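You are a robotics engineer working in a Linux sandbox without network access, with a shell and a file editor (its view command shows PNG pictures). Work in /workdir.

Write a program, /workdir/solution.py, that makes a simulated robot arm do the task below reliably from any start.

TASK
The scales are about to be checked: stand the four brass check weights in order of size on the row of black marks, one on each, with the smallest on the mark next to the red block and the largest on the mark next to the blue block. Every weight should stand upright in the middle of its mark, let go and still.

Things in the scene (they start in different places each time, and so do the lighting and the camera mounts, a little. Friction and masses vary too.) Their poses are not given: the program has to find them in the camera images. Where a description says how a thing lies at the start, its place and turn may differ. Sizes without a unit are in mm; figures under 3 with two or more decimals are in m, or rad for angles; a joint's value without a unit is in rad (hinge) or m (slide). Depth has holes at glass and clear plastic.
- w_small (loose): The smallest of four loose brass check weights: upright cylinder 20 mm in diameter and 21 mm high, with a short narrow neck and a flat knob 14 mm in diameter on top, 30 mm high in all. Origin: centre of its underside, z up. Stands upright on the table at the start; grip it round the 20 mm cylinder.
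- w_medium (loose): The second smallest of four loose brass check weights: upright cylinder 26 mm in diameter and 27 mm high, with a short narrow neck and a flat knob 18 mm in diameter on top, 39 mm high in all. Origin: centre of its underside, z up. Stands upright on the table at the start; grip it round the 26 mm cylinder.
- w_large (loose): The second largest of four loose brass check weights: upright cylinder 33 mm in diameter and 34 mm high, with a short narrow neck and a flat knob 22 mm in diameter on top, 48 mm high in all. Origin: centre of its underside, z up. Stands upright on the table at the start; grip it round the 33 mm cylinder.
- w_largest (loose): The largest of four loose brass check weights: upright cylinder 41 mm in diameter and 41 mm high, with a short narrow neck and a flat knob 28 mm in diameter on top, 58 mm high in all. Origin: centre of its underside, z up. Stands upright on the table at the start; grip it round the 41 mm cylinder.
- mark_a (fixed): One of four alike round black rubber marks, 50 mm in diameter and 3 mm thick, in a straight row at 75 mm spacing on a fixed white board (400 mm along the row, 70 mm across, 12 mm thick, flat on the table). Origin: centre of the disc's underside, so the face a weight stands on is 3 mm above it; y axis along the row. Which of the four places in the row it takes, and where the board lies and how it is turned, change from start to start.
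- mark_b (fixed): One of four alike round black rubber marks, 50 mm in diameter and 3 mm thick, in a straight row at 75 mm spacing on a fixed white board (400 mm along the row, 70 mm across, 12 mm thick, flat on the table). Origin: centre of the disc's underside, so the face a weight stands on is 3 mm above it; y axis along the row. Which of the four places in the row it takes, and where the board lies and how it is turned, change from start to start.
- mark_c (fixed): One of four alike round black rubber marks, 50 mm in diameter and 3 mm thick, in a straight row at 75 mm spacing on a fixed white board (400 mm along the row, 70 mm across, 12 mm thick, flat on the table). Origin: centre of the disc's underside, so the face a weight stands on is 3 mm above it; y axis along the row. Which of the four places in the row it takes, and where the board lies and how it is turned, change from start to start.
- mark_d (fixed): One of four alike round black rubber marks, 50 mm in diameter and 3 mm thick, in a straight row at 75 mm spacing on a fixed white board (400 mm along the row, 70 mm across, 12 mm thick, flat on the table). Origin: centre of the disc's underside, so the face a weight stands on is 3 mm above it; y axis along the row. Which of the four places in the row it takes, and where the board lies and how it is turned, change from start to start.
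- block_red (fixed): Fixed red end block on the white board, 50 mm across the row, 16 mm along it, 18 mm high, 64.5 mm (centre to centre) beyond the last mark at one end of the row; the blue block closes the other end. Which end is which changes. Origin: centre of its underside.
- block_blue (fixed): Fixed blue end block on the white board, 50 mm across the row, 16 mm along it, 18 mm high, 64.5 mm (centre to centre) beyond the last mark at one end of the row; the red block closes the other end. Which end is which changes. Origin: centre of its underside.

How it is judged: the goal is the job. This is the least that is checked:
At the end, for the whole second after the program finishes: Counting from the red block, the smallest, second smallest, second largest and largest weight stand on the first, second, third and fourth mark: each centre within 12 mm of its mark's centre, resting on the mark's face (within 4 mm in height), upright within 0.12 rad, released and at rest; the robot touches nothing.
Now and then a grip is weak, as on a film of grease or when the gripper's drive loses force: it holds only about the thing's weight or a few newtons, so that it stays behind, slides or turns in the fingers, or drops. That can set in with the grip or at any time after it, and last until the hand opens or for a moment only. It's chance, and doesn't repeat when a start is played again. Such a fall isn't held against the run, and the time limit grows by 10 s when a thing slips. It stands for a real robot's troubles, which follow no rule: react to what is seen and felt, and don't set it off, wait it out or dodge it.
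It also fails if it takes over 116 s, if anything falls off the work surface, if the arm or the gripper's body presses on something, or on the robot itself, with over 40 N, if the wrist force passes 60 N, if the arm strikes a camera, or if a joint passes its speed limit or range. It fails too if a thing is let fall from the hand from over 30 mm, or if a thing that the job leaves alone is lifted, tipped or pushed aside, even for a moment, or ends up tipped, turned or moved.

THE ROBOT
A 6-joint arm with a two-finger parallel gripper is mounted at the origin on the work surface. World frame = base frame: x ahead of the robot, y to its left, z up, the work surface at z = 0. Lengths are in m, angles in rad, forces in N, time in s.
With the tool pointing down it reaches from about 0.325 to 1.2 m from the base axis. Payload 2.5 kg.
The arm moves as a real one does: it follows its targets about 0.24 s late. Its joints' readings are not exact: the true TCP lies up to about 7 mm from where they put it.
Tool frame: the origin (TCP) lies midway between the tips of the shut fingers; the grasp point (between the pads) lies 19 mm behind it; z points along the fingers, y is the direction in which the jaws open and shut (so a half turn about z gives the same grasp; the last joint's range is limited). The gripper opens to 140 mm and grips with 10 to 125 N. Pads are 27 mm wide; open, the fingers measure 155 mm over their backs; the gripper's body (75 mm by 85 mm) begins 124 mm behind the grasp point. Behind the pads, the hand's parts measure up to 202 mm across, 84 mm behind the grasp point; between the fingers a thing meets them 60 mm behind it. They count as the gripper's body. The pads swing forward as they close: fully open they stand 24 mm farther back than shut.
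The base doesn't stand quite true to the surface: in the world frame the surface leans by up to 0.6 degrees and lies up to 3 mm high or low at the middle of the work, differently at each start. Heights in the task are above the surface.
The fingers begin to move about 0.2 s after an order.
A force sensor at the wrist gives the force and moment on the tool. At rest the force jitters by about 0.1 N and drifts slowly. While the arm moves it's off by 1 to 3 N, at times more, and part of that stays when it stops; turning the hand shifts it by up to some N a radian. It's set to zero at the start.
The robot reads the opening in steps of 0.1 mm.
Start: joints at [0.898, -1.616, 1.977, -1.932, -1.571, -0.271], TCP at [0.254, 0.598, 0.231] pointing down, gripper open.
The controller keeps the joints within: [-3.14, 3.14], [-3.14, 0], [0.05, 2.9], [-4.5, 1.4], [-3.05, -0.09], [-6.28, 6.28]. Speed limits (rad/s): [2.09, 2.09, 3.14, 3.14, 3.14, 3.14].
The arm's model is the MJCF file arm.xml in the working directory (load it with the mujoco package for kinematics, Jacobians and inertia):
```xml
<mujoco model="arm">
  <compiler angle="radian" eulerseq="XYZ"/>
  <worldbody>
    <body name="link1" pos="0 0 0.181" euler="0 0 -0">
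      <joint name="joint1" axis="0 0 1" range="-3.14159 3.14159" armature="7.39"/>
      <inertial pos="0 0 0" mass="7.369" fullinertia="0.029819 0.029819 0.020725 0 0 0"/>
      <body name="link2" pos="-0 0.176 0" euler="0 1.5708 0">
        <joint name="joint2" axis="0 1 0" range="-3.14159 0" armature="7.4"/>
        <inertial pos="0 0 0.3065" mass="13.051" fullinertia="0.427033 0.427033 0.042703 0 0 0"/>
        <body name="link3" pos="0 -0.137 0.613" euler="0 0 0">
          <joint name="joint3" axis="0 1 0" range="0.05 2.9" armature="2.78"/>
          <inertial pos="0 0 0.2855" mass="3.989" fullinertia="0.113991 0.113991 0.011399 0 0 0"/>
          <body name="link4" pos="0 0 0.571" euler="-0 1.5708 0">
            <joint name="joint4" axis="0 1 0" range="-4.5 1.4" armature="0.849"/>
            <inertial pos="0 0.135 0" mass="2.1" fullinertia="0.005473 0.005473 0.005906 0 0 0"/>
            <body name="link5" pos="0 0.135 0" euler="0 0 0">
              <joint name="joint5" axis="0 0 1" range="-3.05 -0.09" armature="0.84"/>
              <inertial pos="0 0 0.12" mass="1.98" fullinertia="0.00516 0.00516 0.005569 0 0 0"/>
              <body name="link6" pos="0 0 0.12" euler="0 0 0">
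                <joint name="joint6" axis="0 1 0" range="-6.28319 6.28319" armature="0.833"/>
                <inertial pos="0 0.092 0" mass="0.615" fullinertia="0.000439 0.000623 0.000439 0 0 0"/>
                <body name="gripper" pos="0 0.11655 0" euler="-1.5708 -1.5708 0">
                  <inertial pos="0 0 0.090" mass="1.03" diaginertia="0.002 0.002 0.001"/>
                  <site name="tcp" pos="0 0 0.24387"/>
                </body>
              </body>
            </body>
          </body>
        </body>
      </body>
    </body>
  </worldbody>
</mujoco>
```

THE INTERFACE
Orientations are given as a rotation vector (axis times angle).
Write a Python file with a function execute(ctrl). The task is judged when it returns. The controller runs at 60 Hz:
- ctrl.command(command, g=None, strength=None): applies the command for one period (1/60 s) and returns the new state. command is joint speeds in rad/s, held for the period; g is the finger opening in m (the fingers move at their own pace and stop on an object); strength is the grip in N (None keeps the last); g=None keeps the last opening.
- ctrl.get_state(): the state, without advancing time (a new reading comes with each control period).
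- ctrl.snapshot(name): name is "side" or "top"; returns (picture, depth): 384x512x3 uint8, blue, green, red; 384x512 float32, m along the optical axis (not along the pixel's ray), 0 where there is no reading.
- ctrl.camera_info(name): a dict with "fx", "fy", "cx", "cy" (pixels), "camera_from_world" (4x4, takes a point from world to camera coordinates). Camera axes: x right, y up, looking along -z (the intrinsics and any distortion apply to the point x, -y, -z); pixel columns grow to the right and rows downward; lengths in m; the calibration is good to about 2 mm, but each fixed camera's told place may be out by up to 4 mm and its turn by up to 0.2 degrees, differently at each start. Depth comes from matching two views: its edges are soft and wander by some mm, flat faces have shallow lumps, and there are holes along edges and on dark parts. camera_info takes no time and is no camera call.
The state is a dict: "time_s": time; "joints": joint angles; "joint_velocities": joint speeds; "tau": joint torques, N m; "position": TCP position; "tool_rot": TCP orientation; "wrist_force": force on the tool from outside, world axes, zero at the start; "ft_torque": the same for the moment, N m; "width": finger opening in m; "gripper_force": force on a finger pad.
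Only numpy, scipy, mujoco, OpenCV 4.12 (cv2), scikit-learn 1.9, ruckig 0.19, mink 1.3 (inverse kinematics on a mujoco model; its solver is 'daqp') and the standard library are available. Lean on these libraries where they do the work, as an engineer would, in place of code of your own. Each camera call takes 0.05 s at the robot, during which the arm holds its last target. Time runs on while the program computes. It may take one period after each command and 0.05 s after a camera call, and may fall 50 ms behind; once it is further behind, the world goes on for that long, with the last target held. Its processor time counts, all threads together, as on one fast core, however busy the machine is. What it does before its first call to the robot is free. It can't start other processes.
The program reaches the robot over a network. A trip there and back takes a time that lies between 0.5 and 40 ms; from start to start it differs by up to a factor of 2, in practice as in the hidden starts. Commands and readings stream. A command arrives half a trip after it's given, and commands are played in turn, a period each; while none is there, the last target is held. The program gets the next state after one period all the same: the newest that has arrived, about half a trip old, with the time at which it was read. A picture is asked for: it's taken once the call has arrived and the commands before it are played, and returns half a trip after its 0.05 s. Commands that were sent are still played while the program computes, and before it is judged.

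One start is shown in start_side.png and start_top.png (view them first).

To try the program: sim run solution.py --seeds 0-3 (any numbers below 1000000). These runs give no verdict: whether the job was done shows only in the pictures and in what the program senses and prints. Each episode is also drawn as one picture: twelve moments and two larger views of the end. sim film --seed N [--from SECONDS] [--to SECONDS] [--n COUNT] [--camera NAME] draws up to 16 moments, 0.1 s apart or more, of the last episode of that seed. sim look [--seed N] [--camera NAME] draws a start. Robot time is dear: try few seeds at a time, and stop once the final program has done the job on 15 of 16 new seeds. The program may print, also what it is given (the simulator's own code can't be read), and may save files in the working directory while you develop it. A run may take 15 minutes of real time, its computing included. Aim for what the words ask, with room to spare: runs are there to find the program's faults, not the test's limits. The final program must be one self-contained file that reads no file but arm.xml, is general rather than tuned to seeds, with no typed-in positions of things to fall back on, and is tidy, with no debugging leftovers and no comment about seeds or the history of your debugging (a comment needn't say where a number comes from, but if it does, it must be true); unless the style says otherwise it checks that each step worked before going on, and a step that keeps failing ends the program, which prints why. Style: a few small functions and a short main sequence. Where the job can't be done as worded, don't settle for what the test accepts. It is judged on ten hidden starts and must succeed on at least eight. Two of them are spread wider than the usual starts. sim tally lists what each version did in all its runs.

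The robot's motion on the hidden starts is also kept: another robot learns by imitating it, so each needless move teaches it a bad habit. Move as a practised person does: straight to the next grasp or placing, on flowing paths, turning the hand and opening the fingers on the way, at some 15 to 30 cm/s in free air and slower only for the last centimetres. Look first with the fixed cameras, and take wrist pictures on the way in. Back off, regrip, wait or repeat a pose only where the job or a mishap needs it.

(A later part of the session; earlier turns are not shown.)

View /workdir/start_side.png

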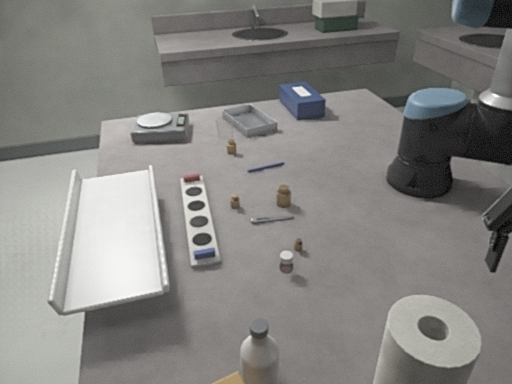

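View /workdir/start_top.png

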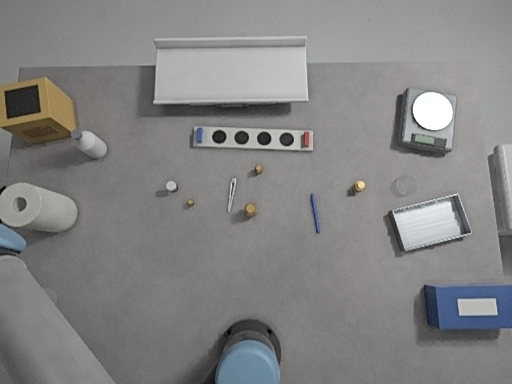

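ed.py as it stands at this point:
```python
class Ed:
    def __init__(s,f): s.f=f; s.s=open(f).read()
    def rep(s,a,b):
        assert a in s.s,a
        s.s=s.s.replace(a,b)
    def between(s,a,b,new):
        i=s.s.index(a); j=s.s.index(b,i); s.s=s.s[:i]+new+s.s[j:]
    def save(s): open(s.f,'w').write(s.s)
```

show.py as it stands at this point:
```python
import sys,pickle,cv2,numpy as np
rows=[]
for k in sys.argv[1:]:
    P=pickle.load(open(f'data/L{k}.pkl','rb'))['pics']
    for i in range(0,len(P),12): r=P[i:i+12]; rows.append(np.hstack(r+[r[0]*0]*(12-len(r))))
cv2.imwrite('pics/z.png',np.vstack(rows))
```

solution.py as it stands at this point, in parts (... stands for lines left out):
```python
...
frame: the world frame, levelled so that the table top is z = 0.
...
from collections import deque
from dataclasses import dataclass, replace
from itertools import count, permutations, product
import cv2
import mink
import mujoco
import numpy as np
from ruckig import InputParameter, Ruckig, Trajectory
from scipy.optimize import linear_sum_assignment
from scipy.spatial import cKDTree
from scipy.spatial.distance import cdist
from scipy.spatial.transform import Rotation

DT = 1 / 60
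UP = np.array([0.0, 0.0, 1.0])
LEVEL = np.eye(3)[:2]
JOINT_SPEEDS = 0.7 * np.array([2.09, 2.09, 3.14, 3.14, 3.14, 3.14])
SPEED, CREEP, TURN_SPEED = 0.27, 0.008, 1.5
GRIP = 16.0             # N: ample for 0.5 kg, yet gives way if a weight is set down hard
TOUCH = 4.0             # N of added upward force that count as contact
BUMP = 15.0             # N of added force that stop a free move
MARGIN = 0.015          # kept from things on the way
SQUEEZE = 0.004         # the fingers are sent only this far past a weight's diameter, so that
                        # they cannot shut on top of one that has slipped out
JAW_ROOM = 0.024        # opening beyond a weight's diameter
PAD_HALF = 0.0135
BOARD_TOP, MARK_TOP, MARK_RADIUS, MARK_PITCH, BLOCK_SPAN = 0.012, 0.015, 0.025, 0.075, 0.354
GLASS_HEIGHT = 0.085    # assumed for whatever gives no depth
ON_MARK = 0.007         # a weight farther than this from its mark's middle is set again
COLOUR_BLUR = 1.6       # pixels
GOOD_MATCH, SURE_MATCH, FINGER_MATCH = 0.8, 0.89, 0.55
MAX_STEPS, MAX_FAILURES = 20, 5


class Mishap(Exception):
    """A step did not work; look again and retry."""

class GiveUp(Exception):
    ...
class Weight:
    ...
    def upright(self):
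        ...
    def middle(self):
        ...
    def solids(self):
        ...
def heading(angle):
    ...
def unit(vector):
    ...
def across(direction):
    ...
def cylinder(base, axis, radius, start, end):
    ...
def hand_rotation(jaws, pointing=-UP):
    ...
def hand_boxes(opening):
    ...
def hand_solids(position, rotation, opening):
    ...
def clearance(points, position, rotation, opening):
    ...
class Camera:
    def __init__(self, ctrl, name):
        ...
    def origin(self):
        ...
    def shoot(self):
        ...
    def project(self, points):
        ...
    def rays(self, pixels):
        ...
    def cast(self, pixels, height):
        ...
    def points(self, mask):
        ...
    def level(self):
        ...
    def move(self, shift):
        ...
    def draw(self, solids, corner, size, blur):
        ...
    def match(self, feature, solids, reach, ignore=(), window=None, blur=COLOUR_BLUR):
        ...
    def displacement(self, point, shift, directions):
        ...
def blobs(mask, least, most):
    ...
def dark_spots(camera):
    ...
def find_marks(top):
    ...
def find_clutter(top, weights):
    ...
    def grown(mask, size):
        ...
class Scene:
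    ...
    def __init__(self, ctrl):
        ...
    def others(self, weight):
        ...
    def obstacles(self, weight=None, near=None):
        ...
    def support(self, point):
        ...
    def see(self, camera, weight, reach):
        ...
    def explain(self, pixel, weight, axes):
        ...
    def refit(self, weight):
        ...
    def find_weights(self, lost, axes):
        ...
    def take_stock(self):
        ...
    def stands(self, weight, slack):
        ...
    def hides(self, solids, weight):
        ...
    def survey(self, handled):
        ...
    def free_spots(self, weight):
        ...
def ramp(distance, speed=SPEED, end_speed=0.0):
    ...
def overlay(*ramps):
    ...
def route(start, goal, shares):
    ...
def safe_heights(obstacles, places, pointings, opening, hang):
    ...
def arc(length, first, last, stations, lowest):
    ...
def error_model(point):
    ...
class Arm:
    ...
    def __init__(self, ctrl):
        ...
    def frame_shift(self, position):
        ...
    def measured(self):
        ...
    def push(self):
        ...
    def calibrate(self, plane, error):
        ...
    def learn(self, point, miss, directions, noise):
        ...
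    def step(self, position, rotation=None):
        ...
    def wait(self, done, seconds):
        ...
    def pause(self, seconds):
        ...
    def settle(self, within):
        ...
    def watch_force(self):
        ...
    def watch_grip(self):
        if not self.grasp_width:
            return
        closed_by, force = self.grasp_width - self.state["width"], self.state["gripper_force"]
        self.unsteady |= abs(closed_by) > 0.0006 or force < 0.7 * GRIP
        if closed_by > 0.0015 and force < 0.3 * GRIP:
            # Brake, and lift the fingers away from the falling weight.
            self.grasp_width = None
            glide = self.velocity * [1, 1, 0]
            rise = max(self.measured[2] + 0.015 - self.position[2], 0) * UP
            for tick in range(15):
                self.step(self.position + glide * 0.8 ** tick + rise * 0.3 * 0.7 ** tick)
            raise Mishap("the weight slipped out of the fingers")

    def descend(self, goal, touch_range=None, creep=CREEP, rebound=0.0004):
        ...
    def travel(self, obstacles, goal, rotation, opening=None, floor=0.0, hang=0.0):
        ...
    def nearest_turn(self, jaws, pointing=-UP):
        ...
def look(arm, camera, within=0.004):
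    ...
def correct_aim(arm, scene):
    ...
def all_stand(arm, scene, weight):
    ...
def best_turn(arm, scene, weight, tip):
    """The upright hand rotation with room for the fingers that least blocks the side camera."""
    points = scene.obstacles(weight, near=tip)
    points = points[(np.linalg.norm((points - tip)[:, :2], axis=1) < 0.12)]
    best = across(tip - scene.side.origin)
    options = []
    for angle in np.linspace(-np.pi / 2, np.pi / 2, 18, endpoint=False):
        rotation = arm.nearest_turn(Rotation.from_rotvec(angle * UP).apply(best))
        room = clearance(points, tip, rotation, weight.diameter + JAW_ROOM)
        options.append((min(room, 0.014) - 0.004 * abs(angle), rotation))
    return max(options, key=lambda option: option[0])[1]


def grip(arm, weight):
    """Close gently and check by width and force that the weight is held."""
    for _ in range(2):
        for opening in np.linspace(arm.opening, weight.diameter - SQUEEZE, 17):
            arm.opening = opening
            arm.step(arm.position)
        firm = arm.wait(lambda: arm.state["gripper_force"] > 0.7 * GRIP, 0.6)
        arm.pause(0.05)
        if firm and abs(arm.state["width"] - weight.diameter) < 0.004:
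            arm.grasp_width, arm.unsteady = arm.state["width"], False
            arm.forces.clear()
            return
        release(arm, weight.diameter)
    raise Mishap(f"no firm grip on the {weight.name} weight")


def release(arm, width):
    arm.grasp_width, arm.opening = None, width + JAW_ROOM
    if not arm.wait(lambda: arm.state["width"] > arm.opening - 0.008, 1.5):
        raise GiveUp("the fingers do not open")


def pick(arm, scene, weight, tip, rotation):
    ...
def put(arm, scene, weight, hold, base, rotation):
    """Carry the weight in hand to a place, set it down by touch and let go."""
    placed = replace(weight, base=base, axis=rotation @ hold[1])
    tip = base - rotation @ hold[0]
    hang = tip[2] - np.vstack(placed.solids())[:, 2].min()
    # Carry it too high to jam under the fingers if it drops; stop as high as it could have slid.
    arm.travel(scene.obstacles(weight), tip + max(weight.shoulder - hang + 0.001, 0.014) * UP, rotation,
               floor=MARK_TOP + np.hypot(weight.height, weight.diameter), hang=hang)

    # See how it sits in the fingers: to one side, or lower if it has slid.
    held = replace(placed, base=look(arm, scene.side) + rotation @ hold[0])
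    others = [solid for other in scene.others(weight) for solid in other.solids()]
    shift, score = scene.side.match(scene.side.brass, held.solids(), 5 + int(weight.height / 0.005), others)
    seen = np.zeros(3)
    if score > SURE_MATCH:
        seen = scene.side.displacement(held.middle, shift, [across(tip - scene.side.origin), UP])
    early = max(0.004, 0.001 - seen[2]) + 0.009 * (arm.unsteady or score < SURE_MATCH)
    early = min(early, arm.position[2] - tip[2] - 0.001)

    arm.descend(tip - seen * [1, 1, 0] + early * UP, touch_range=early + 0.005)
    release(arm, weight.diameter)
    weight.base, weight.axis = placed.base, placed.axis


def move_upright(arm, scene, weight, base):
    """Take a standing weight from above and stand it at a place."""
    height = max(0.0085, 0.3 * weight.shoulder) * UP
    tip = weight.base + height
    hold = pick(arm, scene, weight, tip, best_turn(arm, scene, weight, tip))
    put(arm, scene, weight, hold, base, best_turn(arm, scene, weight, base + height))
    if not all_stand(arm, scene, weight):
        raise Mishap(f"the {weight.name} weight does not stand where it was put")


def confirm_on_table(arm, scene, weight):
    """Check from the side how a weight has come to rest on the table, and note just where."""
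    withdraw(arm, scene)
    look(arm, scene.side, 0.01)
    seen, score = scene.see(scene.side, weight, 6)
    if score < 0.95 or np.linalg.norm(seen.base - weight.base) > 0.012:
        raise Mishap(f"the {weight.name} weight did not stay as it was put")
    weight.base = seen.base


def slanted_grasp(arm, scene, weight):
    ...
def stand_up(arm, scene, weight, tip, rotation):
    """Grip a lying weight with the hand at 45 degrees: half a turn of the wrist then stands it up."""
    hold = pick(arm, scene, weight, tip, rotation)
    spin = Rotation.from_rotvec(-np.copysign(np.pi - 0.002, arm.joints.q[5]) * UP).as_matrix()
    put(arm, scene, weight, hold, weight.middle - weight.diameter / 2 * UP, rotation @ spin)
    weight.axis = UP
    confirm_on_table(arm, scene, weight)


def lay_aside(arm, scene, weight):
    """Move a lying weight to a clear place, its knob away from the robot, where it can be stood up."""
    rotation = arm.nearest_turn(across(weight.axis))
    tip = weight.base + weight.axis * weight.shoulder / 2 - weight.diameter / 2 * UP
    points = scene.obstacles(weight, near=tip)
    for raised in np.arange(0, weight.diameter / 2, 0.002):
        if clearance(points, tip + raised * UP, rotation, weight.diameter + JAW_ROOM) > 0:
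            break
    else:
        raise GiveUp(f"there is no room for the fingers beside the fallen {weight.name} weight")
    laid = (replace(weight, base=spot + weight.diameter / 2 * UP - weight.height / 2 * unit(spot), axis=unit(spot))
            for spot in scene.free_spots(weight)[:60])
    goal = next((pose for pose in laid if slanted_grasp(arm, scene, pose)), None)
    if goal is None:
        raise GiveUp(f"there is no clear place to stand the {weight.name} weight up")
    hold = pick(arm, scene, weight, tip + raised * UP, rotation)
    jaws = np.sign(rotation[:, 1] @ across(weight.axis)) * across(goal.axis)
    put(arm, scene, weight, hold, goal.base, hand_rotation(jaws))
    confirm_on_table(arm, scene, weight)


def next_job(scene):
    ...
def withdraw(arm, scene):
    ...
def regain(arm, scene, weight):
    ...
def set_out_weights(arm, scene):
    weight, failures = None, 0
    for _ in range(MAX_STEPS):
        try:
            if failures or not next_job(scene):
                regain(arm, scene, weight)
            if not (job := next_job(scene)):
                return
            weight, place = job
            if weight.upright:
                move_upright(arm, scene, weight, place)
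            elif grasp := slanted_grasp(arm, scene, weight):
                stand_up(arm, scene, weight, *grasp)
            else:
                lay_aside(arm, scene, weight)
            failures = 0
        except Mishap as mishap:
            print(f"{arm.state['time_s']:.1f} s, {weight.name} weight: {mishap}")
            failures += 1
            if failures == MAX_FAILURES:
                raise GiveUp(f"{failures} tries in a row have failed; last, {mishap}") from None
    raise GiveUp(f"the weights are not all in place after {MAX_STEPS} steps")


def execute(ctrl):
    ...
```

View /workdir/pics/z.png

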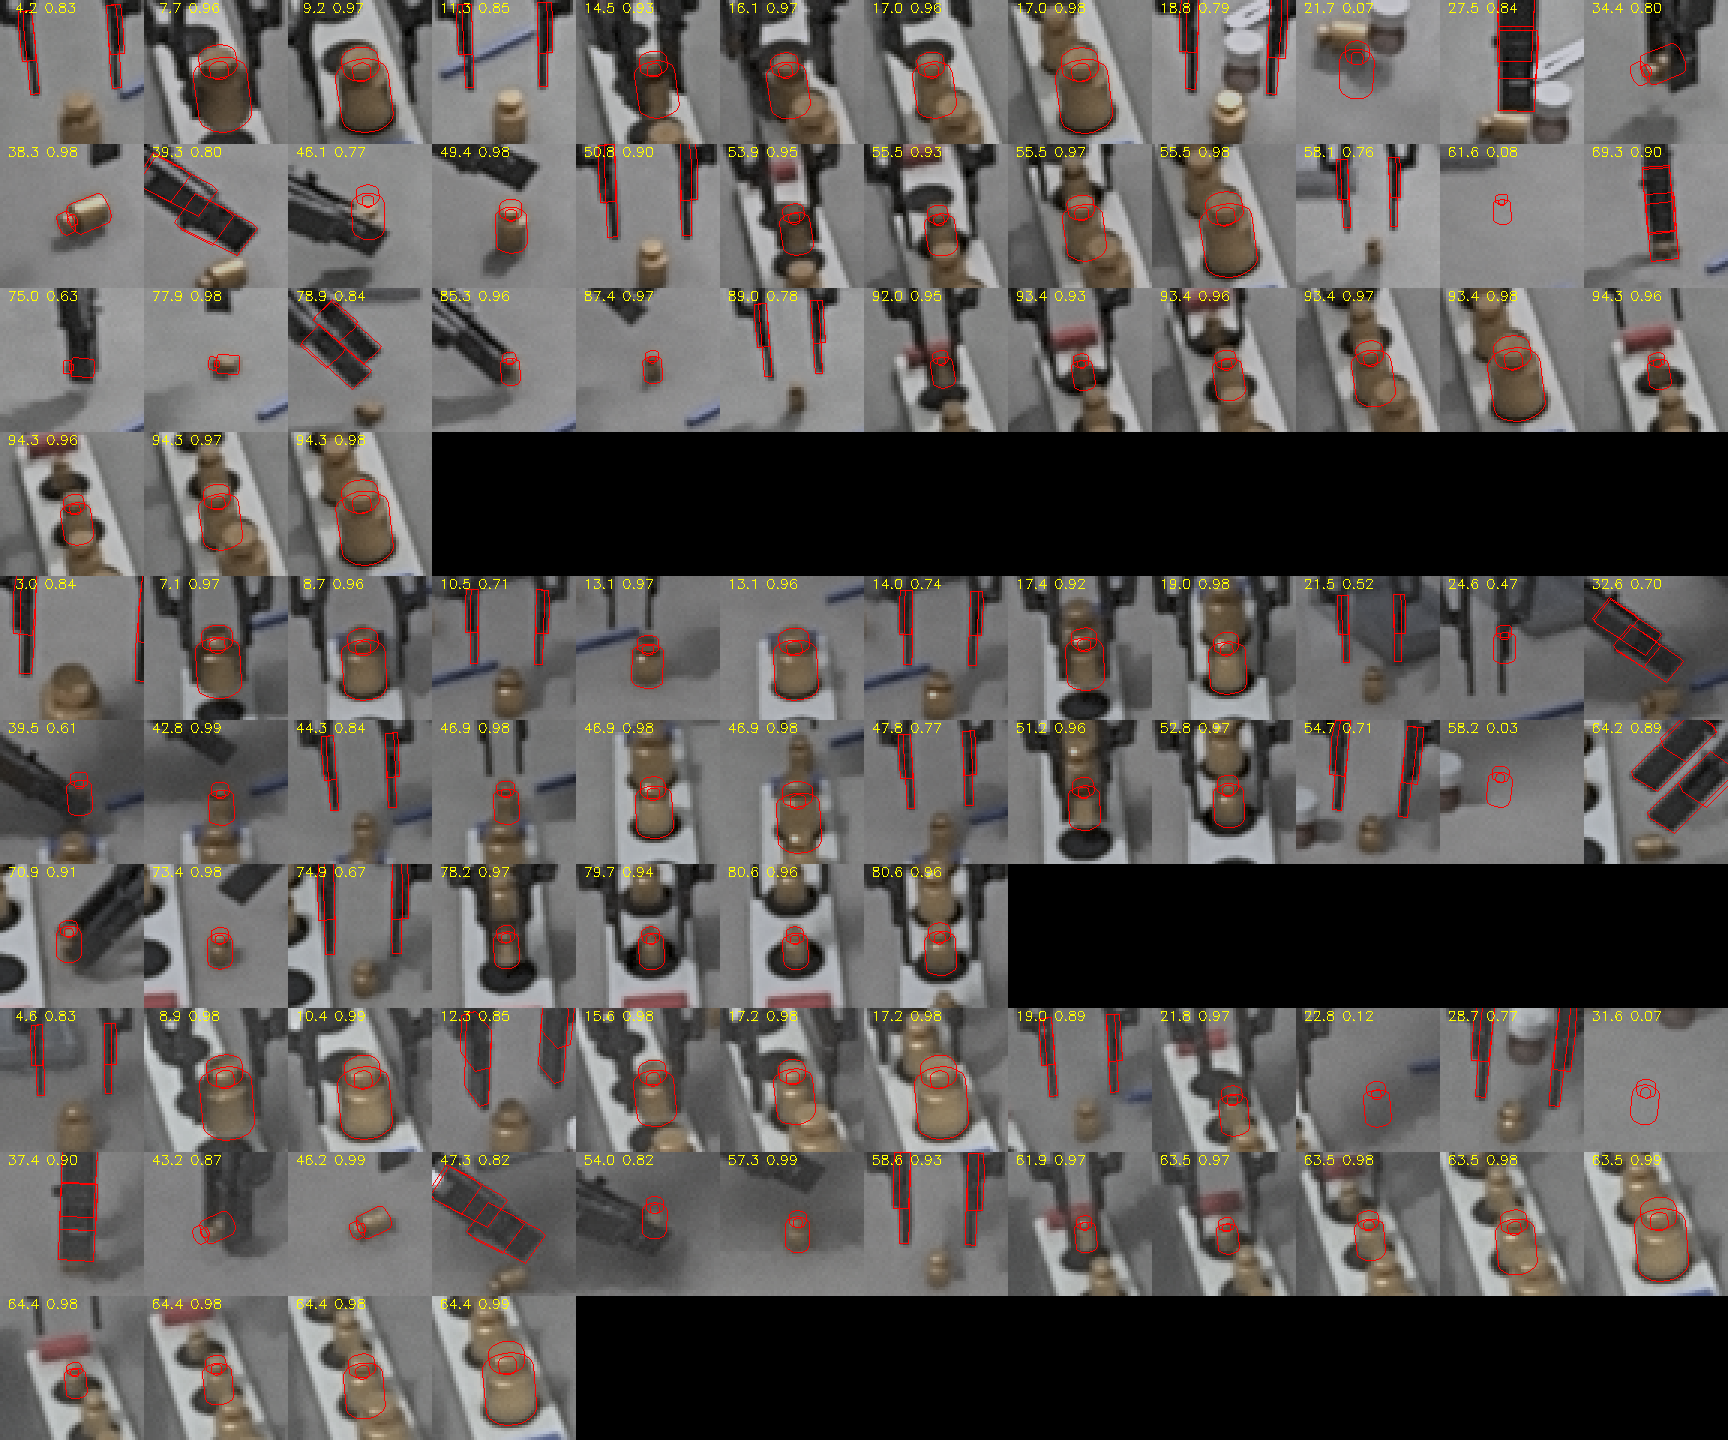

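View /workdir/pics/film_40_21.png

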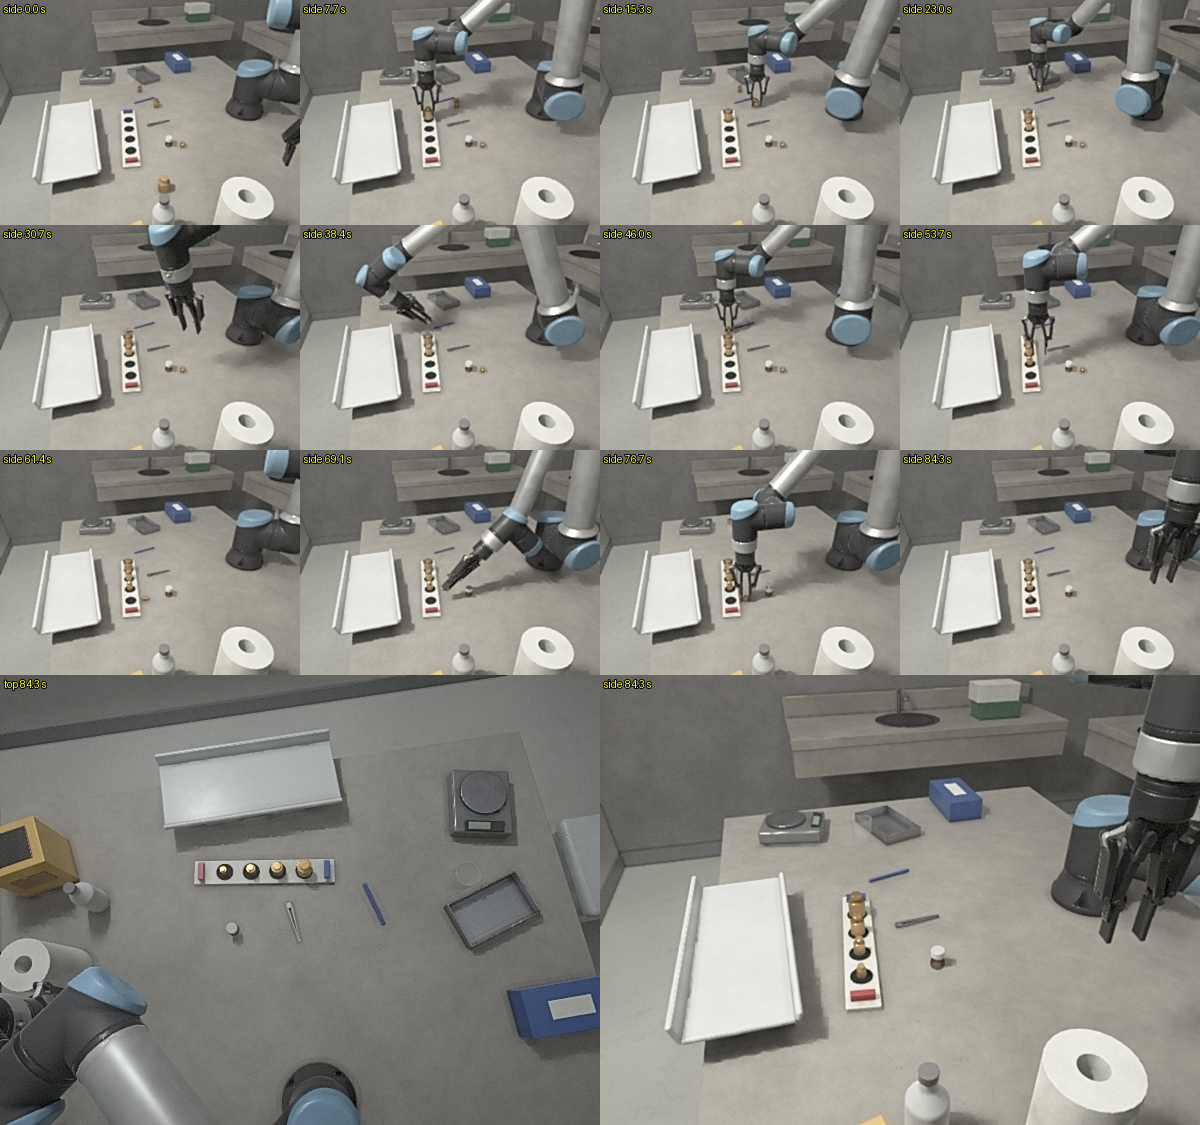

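```bash
cd /workdir; python - <<'E'
from ed import Ed
e=Ed('solution.py')
e.rep('''    points = scene.obstacles(weight, near=tip)
    points = points[(np.linalg.norm((points - tip)[:, :2], axis=1) < 0.12)]
''','''    points = scene.obstacles(weight)
    points = points[(np.linalg.norm((points - tip)[:, :2], axis=1) < 0.12) & (points[:, 2] > tip[2] - 0.004)]
''')
e.between("def put(","def move_upright",'''def see_held(arm, scene, weight, hold):
    """How far the weight in hand is to one side of, and above, where it should be; None if unclear."""
    side = scene.side
    held = replace(weight, base=look(arm, side) + arm.rotation @ hold[0], axis=arm.rotation @ hold[1])
    others = [solid for other in scene.others(weight) for solid in other.solids()]
    shift, score = side.match(side.brass, held.solids(), 5 + int(weight.height / 0.005), others)
    sideways = across(held.base - side.origin)
    between_fingers = abs(arm.rotation[:, 1] @ sideways) > 0.97
    if score > SURE_MATCH and between_fingers:
        return side.displacement(held.middle, shift, [sideways, UP])
    return None


def put(arm, scene, weight, hold, base, rotation):
    """Carry the weight in hand to a place, set it down by touch and let go."""
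    placed = replace(weight, base=base, axis=rotation @ hold[1])
    tip = base - rotation @ hold[0]
    hang = tip[2] - np.vstack(placed.solids())[:, 2].min()
    # Carry it too high to jam under the fingers if it drops; stop as high as it could have slid.
    hover = max(weight.shoulder - hang + 0.001, 0.014)
    arm.travel(scene.obstacles(weight), tip + hover * UP, rotation,
               floor=MARK_TOP + np.hypot(weight.height, weight.diameter), hang=hang)

    # Start feeling for the surface earlier if the weight has, or may have, slid down.
    offset = see_held(arm, scene, weight, hold)
    early = 0.009 if offset is None or arm.unsteady else 0.0
    offset = np.zeros(3) if offset is None else offset
    early = min(early + max(0.004, 0.001 - offset[2]), hover - 0.001)
    arm.descend(tip - offset * [1, 1, 0] + early * UP, touch_range=early + 0.005)
    release(arm, weight)
    weight.base, weight.axis = placed.base, placed.axis


''')
e.rep("def release(arm, width):\n    arm.grasp_width, arm.opening = None, width + JAW_ROOM","def release(arm, weight):\n    arm.grasp_width, arm.opening = None, weight.diameter + JAW_ROOM")
e.rep("release(arm, weight.diameter)","release(arm, weight)")
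e.rep('f"no firm grip on the {weight.name} weight"','"the grip is not firm"')
e.rep('f"the {weight.name} weight does not stand where it was put"','"it does not stand where it was put"')
e.rep('f"the {weight.name} weight did not stay as it was put"','"it did not stay as it was put"')
e.rep('"the weight slipped out of the fingers"','"it slipped out of the fingers"')
e.rep('''{failures} tries in a row have failed; last, {mishap}''','''{failures} tries in a row have failed; last: {mishap}''')
e.rep("0.8, 0.89, 0.55","0.7, 0.89, 0.55     # silhouette correlations")
e.rep("    laid = (replace(weight, base=spot + weight.diameter / 2 * UP - weight.height / 2 * unit(spot), axis=unit(spot))\n            for spot in scene.free_spots(weight)[:60])","    laid = (replace(weight, axis=unit(spot), base=spot + (weight.diameter * UP - weight.height * unit(spot)) / 2)\n            for spot in scene.free_spots(weight)[:60])")
e.rep("SPEED, CREEP, TURN_SPEED = 0.27, 0.008, 1.5","SPEED, CREEP, TURN_SPEED = 0.27, 0.008, 1.5     # m/s, m/s, rad/s")
e.rep("    weight.axis = UP\n    confirm","    weight.axis = UP\n    confirm")
e.save()
E
sed -n '/^class Scene/,/def watch_force/p' solution.py; awk 'length>120' solution.py; wc -l solution.py; python -m pyflakes solution.py 2>&1 | head
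```

```text
class Scene:
    """What is known of the table: the marks, the weights (smallest first) and the clutter."""

    def __init__(self, ctrl):
        self.weights = [Weight("smallest", 0.020, 0.021, 0.014, 0.030),
                        Weight("second smallest", 0.026, 0.027, 0.018, 0.039),
                        Weight("second largest", 0.033, 0.034, 0.022, 0.048),
                        Weight("largest", 0.041, 0.041, 0.028, 0.058)]
        self.top, self.side = Camera(ctrl, "top"), Camera(ctrl, "side")
        self.top.shoot()
        self.side.shoot()
        self.plane = (self.top.level() + self.side.level()) / 2
        self.marks = find_marks(self.top)
        # The two cameras disagree by some millimetres: make them meet halfway.
        spots = dark_spots(self.side)
        distances, nearest = cKDTree(spots).query(self.marks)
        if distances.min() > 0.022:
            raise GiveUp("the side camera does not see the marks")
        half = np.median((spots[nearest] - self.marks)[distances <= 0.022], axis=0) / 2
        self.top.move(half)
        self.side.move(-half)
        self.marks += half
        self.find_weights(self.weights, [UP])
        self.take_stock()

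    def others(self, weight):
        return [other for other in self.weights if other.name != weight.name]

    def obstacles(self, weight=None, near=None):
        """Points on everything but this weight, optionally only those near a place."""
        others = self.others(weight) if weight else self.weights
        points = np.vstack([self.clutter] + [solid for other in others for solid in other.solids()])
        return points if near is None else points[np.linalg.norm(points - near, axis=1) < 0.45]

    def support(self, point):
        """Height of what a weight at this place rests on."""
        row, offset = unit(self.marks[3] - self.marks[0]), point - self.marks.mean(axis=0)
        if np.linalg.norm((self.marks - point)[:, :2], axis=1).min() < MARK_RADIUS:
            return MARK_TOP
        return BOARD_TOP if abs(offset @ row) < 0.2 and abs(offset @ across(row)) < 0.035 else 0.0

    def see(self, camera, weight, reach):
        """The weight moved level to where a camera sees it, and the match's score."""
        others = [solid for other in self.weights
                  if other.base is not None and np.linalg.norm((other.middle - weight.middle)[:2]) > 0.02
                  for solid in other.solids()]
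        shift, score = camera.match(camera.brass, weight.solids(), reach, others)
        return replace(weight, base=weight.base + camera.displacement(weight.middle, shift, LEVEL)), score

    def explain(self, pixel, weight, axes):
        """The pose and score that best explain a brass patch of the top picture by this weight."""
        fits = []
        for axis in axes:
            rise = weight.height / 2 if axis[2] > 0.9 else weight.diameter / 2
            middle = self.top.cast(pixel, rise + self.support(self.top.cast(pixel, rise + BOARD_TOP / 2)))
            pose, score = self.see(self.top, replace(weight, base=middle - axis * weight.height / 2, axis=axis), 4)
            if len(axes) > 1:
                # The side view may be blocked; in a close call, the weight has stayed upright.
                score = (score + max(self.see(self.side, pose, 4)[1], 0.7)) / 2 + 0.008 * pose.upright
            fits.append((pose, score))
        return max(fits, key=lambda fit: fit[1])

    def refit(self, weight):
        """Refine a weight's place from the top picture; return the score of the match."""
        pose, score = self.see(self.top, weight, 4)
        if score > GOOD_MATCH:
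            weight.base = pose.base
        return score

    def find_weights(self, lost, axes):
        """Share the brass patches that no known weight accounts for among the lost weights."""
        known = [solid for weight in self.weights if weight not in lost for solid in weight.solids()]
        brass = self.top.brass * (self.top.draw(known, 0, self.top.brass.shape[::-1], COLOUR_BLUR) < 0.08)
        brass = cv2.GaussianBlur(brass, (0, 0), 2.0)
        broad = cv2.dilate((cv2.blur(brass, (31, 31)) > 0.12).astype(np.uint8), np.ones((31, 31)))
        peaks = (brass == cv2.dilate(brass, np.ones((7, 7)))) & (brass > 0.035) & (broad == 0)
        pixels = blobs(peaks, 1, 50)
        pixels = pixels[(np.abs(self.top.cast(pixels, 0)[:, :2] - [0.55, 0]) < [0.4, 0.62]).all(axis=1)]
        if len(pixels) < len(lost):
            raise GiveUp("a weight is out of sight")
        for weight in lost:
            weight.base = None
        for _ in range(min(len(lost), 2)):      # later rounds can mask each weight's neighbours
            fits = [[self.explain(pixel, weight, axes) for pixel in pixels] for weight in lost]
            _, columns = linear_sum_assignment([[score for _, score in row] for row in fits], maximize=True)
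            for weight, row, column in zip(lost, fits, columns):
                weight.base, weight.axis = row[column][0].base, row[column][0].axis

    def take_stock(self):
        """Make sure that every weight has been found, and map what else is on the table."""
        for weight in self.weights:
            if self.refit(weight) < GOOD_MATCH:
                raise GiveUp(f"the {weight.name} weight cannot be found")
        self.clutter = find_clutter(self.top, self.weights)

    def stands(self, weight, slack):
        """Whether the side picture shows the weight in place, give or take a slack along the line of sight."""
        pose, score = self.see(self.side, weight, 5)
        offset, sideways = pose.base - weight.base, across(weight.base - self.side.origin)
        return score > SURE_MATCH and abs(offset @ sideways) < 0.006 and np.linalg.norm(offset) < slack

    def hides(self, solids, weight):
        """Whether solids cover part of a weight in the side camera's view."""
        pixels = self.side.project(np.vstack(weight.solids()))
        corner, size = pixels.min(axis=0), np.ptp(pixels, axis=0).astype(int) + 1
        return self.side.draw(solids, corner, size, 0.5).mean() > 0.1

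    def survey(self, handled):
        """Find the handled weight again from above, and any that it has knocked."""
        self.top.shoot()
        self.side.shoot()
        axes = [UP] + [heading(angle) for angle in np.linspace(0, 2 * np.pi, 36, endpoint=False)]
        lost, strays = [], [handled]
        while strays:
            lost += strays
            self.find_weights(lost, axes)
            strays = [weight for weight in self.weights if weight not in lost and self.refit(weight) < 0.93]
        self.take_stock()

    def free_spots(self, weight):
        """Places on the table in easy reach, the clearest and nearest to the weight first."""
        spots = np.array([radius * heading(angle) for radius in np.arange(0.38, 0.58, 0.02)
                          for angle in np.arange(-0.6, 0.61, 0.05)])
        room = cKDTree(self.obstacles(weight)[:, :2]).query(spots[:, :2])[0]
        return spots[np.argsort(0.1 * np.linalg.norm(spots - weight.base, axis=1) - np.minimum(room, 0.09))]


# ------------------------------------------------------------------ motion

def ramp(distance, speed=SPEED, end_speed=0.0):
    """Share of a smooth move that is done at each control period."""
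    distance = max(distance, 1e-4)
    move, trajectory = InputParameter(1), Trajectory(1)
    move.target_position, move.target_velocity = [distance], [end_speed]
    move.max_velocity, move.max_acceleration, move.max_jerk = [speed], [1.0], [6.0]
    Ruckig(1).calculate(move, trajectory)
    times = np.linspace(0, trajectory.duration, int(trajectory.duration / DT) + 2)[1:]
    return np.array([trajectory.at_time(t)[0][0] for t in times]) / distance


def overlay(*ramps):
    """Put (delay, ramp) pairs on one time line, a column each."""
    length = max(delay + len(shares) for delay, shares in ramps)
    return np.column_stack([np.r_[np.zeros(delay), shares, np.ones(length - delay - len(shares))]
                            for delay, shares in ramps])


def route(start, goal, shares):
    """Ground track between two points: straight, or bowed outward where it would pass near the base."""
    line = np.linspace(start[:2], goal[:2], 21)
    radii = np.linalg.norm(line, axis=1)
    bow = unit(line[radii.argmin()]) * max(min(0.38, radii[0], radii[-1]) - radii.min(), 0)
    return start[:2] + np.outer(shares, (goal - start)[:2]) + np.outer(4 * shares * (1 - shares), bow)


def safe_heights(obstacles, places, pointings, opening, hang):
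    """Lowest fingertip height that clears the obstacles at each place; the hand is a stack of discs."""
    heights = np.zeros(len(places))
    for behind, radius in ((-hang, opening / 2 + 0.012), (0.068, opening / 2 + 0.035),
                           (0.14, 0.07), (0.22, 0.06), (0.3, 0.18)):
        rise = -behind * pointings[:, 2] - radius * np.linalg.norm(pointings[:, :2], axis=1)
        points = obstacles[obstacles[:, 2] > rise.min()]
        below = cdist(places - behind * pointings[:, :2], points[:, :2]) < radius + MARGIN
        heights = np.maximum(heights, (below * points[:, 2]).max(axis=1, initial=0) + MARGIN - rise)
    return heights


def arc(length, first, last, stations, lowest):
    """Blend a rise, a crossing and a descent: the share crossed and the height at each period."""
    if length < 0.006:
        shares = ramp(max(abs(last - first), length))
        return shares, first + shares * (last - first)
    cross = ramp(length)
    lowest = np.interp(cross, stations, lowest)
    summit = max(lowest.max() + 0.012, first, last)
    rise, sink, ticks = ramp(summit - first, 0.2), ramp(summit - last, 0.2), np.arange(len(cross))
    lowest[np.minimum(cross, 1 - cross) * length < 0.003] = 0
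    go = (np.searchsorted(first + (summit - first) * rise, lowest) - ticks).max(initial=0)
    for drop in count(len(rise) if summit > first else 0, 3):
        span = max(len(sink), go + len(cross) - drop)
        slowed = np.interp(np.linspace(0, 1, span), np.linspace(0, 1, len(sink)), sink)
        risen, shares, sunk = overlay((0, rise), (go, cross), (drop, slowed)).T
        heights = first + risen * (summit - first) - sunk * (summit - last)
        if (heights[go + ticks] >= lowest).all() or drop > go + len(cross):
            return shares, heights


def error_model(point):
    """How a shift, and a turn about the base, move a point."""
    return np.array([[1, 0, 0, -point[1]], [0, 1, 0, point[0]], [0, 0, 1, 0]])


class Arm:
    """Streams hand poses, given in the table frame, and watches the grip and the wrist force."""

    def __init__(self, ctrl):
        model = mujoco.MjModel.from_xml_path("arm.xml")
        self.joints = mink.Configuration(model)
        self.task = mink.FrameTask("tcp", "site", position_cost=1.0, orientation_cost=0.5)
        self.limits = [mink.ConfigurationLimit(model),
                       mink.VelocityLimit(model, {f"joint{i + 1}": v for i, v in enumerate(JOINT_SPEEDS)})]
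        self.ctrl, self.state = ctrl, ctrl.get_state()
        self.joints.update(self.state["joints"])
        self.position = np.array(self.state["position"])
        self.rotation = Rotation.from_rotvec(self.state["tool_rot"]).as_matrix()
        self.home = self.position, self.rotation
        self.velocity = np.zeros(3)
        self.opening = self.state["width"]
        self.plane = np.zeros(3)        # the table in the world frame
        self.error = np.zeros(4)        # shift and turn about the base from told to seen hand positions
        self.doubt = np.diag([0.003, 0.003, 0.003, 0.01]) ** 2
        self.grasp_width = None         # finger opening on the weight in hand
        self.unsteady = False           # the grip has faltered since it was taken
        self.forces = deque([self.state["wrist_force"]], maxlen=20)

    def frame_shift(self, position):
        return error_model(position) @ self.error - UP * (self.plane @ [position[0], position[1], 1])

    @property
    def measured(self):
        return self.state["position"] + self.frame_shift(self.state["position"])

    @property
    def push(self):
        """How much the force on the hand has just changed."""
        return self.forces[-1] - np.median(self.forces, axis=0)

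    def calibrate(self, plane, error):
        before = self.frame_shift(self.position)
        self.plane, self.error = plane, error
        self.position = self.position + self.frame_shift(self.position) - before

    def learn(self, point, miss, directions, noise):
        """Kalman update of the hand's error from a miss that was seen along some directions."""
        sensing = directions @ error_model(point)
        trust = np.linalg.inv(sensing @ self.doubt @ sensing.T + np.diag(noise) ** 2)
        if (directions @ miss) @ trust @ (directions @ miss) < 4 ** 2:
            gain = self.doubt @ sensing.T @ trust
            self.doubt = self.doubt - gain @ sensing @ self.doubt
            self.calibrate(self.plane, self.error + gain @ directions @ miss)

    def step(self, position, rotation=None):
        self.velocity, self.position = position - self.position, position
        self.rotation = self.rotation if rotation is None else rotation
        self.task.set_target(mink.SE3.from_rotation_and_translation(
            mink.SO3.from_matrix(self.rotation), position - self.frame_shift(position)))
        speeds = mink.solve_ik(self.joints, [self.task], DT, "daqp", damping=1e-6, limits=self.limits)
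        self.joints.integrate_inplace(speeds, DT)
        self.state = self.ctrl.command(speeds, g=self.opening, strength=GRIP)
        self.forces.append(self.state["wrist_force"])

    def wait(self, done, seconds):
        """Hold the target until a condition is met; say whether it was."""
        for _ in range(int(seconds / DT)):
            if done():
                return True
            self.step(self.position)
            self.watch_grip()
        return done()

    def pause(self, seconds):
        self.wait(lambda: False, seconds)

    def settle(self, within):
        if not self.wait(lambda: np.linalg.norm(self.measured - self.position) < within, 1.5):
            raise Mishap("the hand did not reach its target")

    def watch_force(self):
862 solution.py
```

```bash
cd /workdir; timeout 1800 sim run solution.py --seeds 100-107 | tee out.txt; cat > ends.py <<'E'
import re,cv2,numpy as np
T=[];Dd=[]
for f in re.findall(r'picture: (\S+)',open('out.txt').read()):
    im=cv2.imread(f); a=cv2.resize(im[830:1050,730:1030],None,fx=1.6,fy=1.6,interpolation=cv2.INTER_CUBIC)
    s=cv2.resize(im[40:190,50:250],(480,360),interpolation=cv2.INTER_CUBIC); e=cv2.resize(im[490:640,950:1150],(480,360),interpolation=cv2.INTER_CUBIC)
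    d=cv2.addWeighted(s,.5,255-e,.5,0); d=cv2.convertScaleAbs(d.astype('f4')*2-127)
    cv2.putText(a,f.split('_')[-1][:-4],(4,20),0,.7,(0,255,255),2); T.append(a); Dd.append(d)
R=lambda X:[np.hstack(X[i:i+4]) for i in range(0,len(X),4)]
cv2.imwrite('pics/z.png',np.vstack(R(T)+R(Dd)))
E
python ends.py
```

View /workdir/pics/z.png

```text
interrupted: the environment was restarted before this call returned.
```

```text
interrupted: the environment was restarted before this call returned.
```

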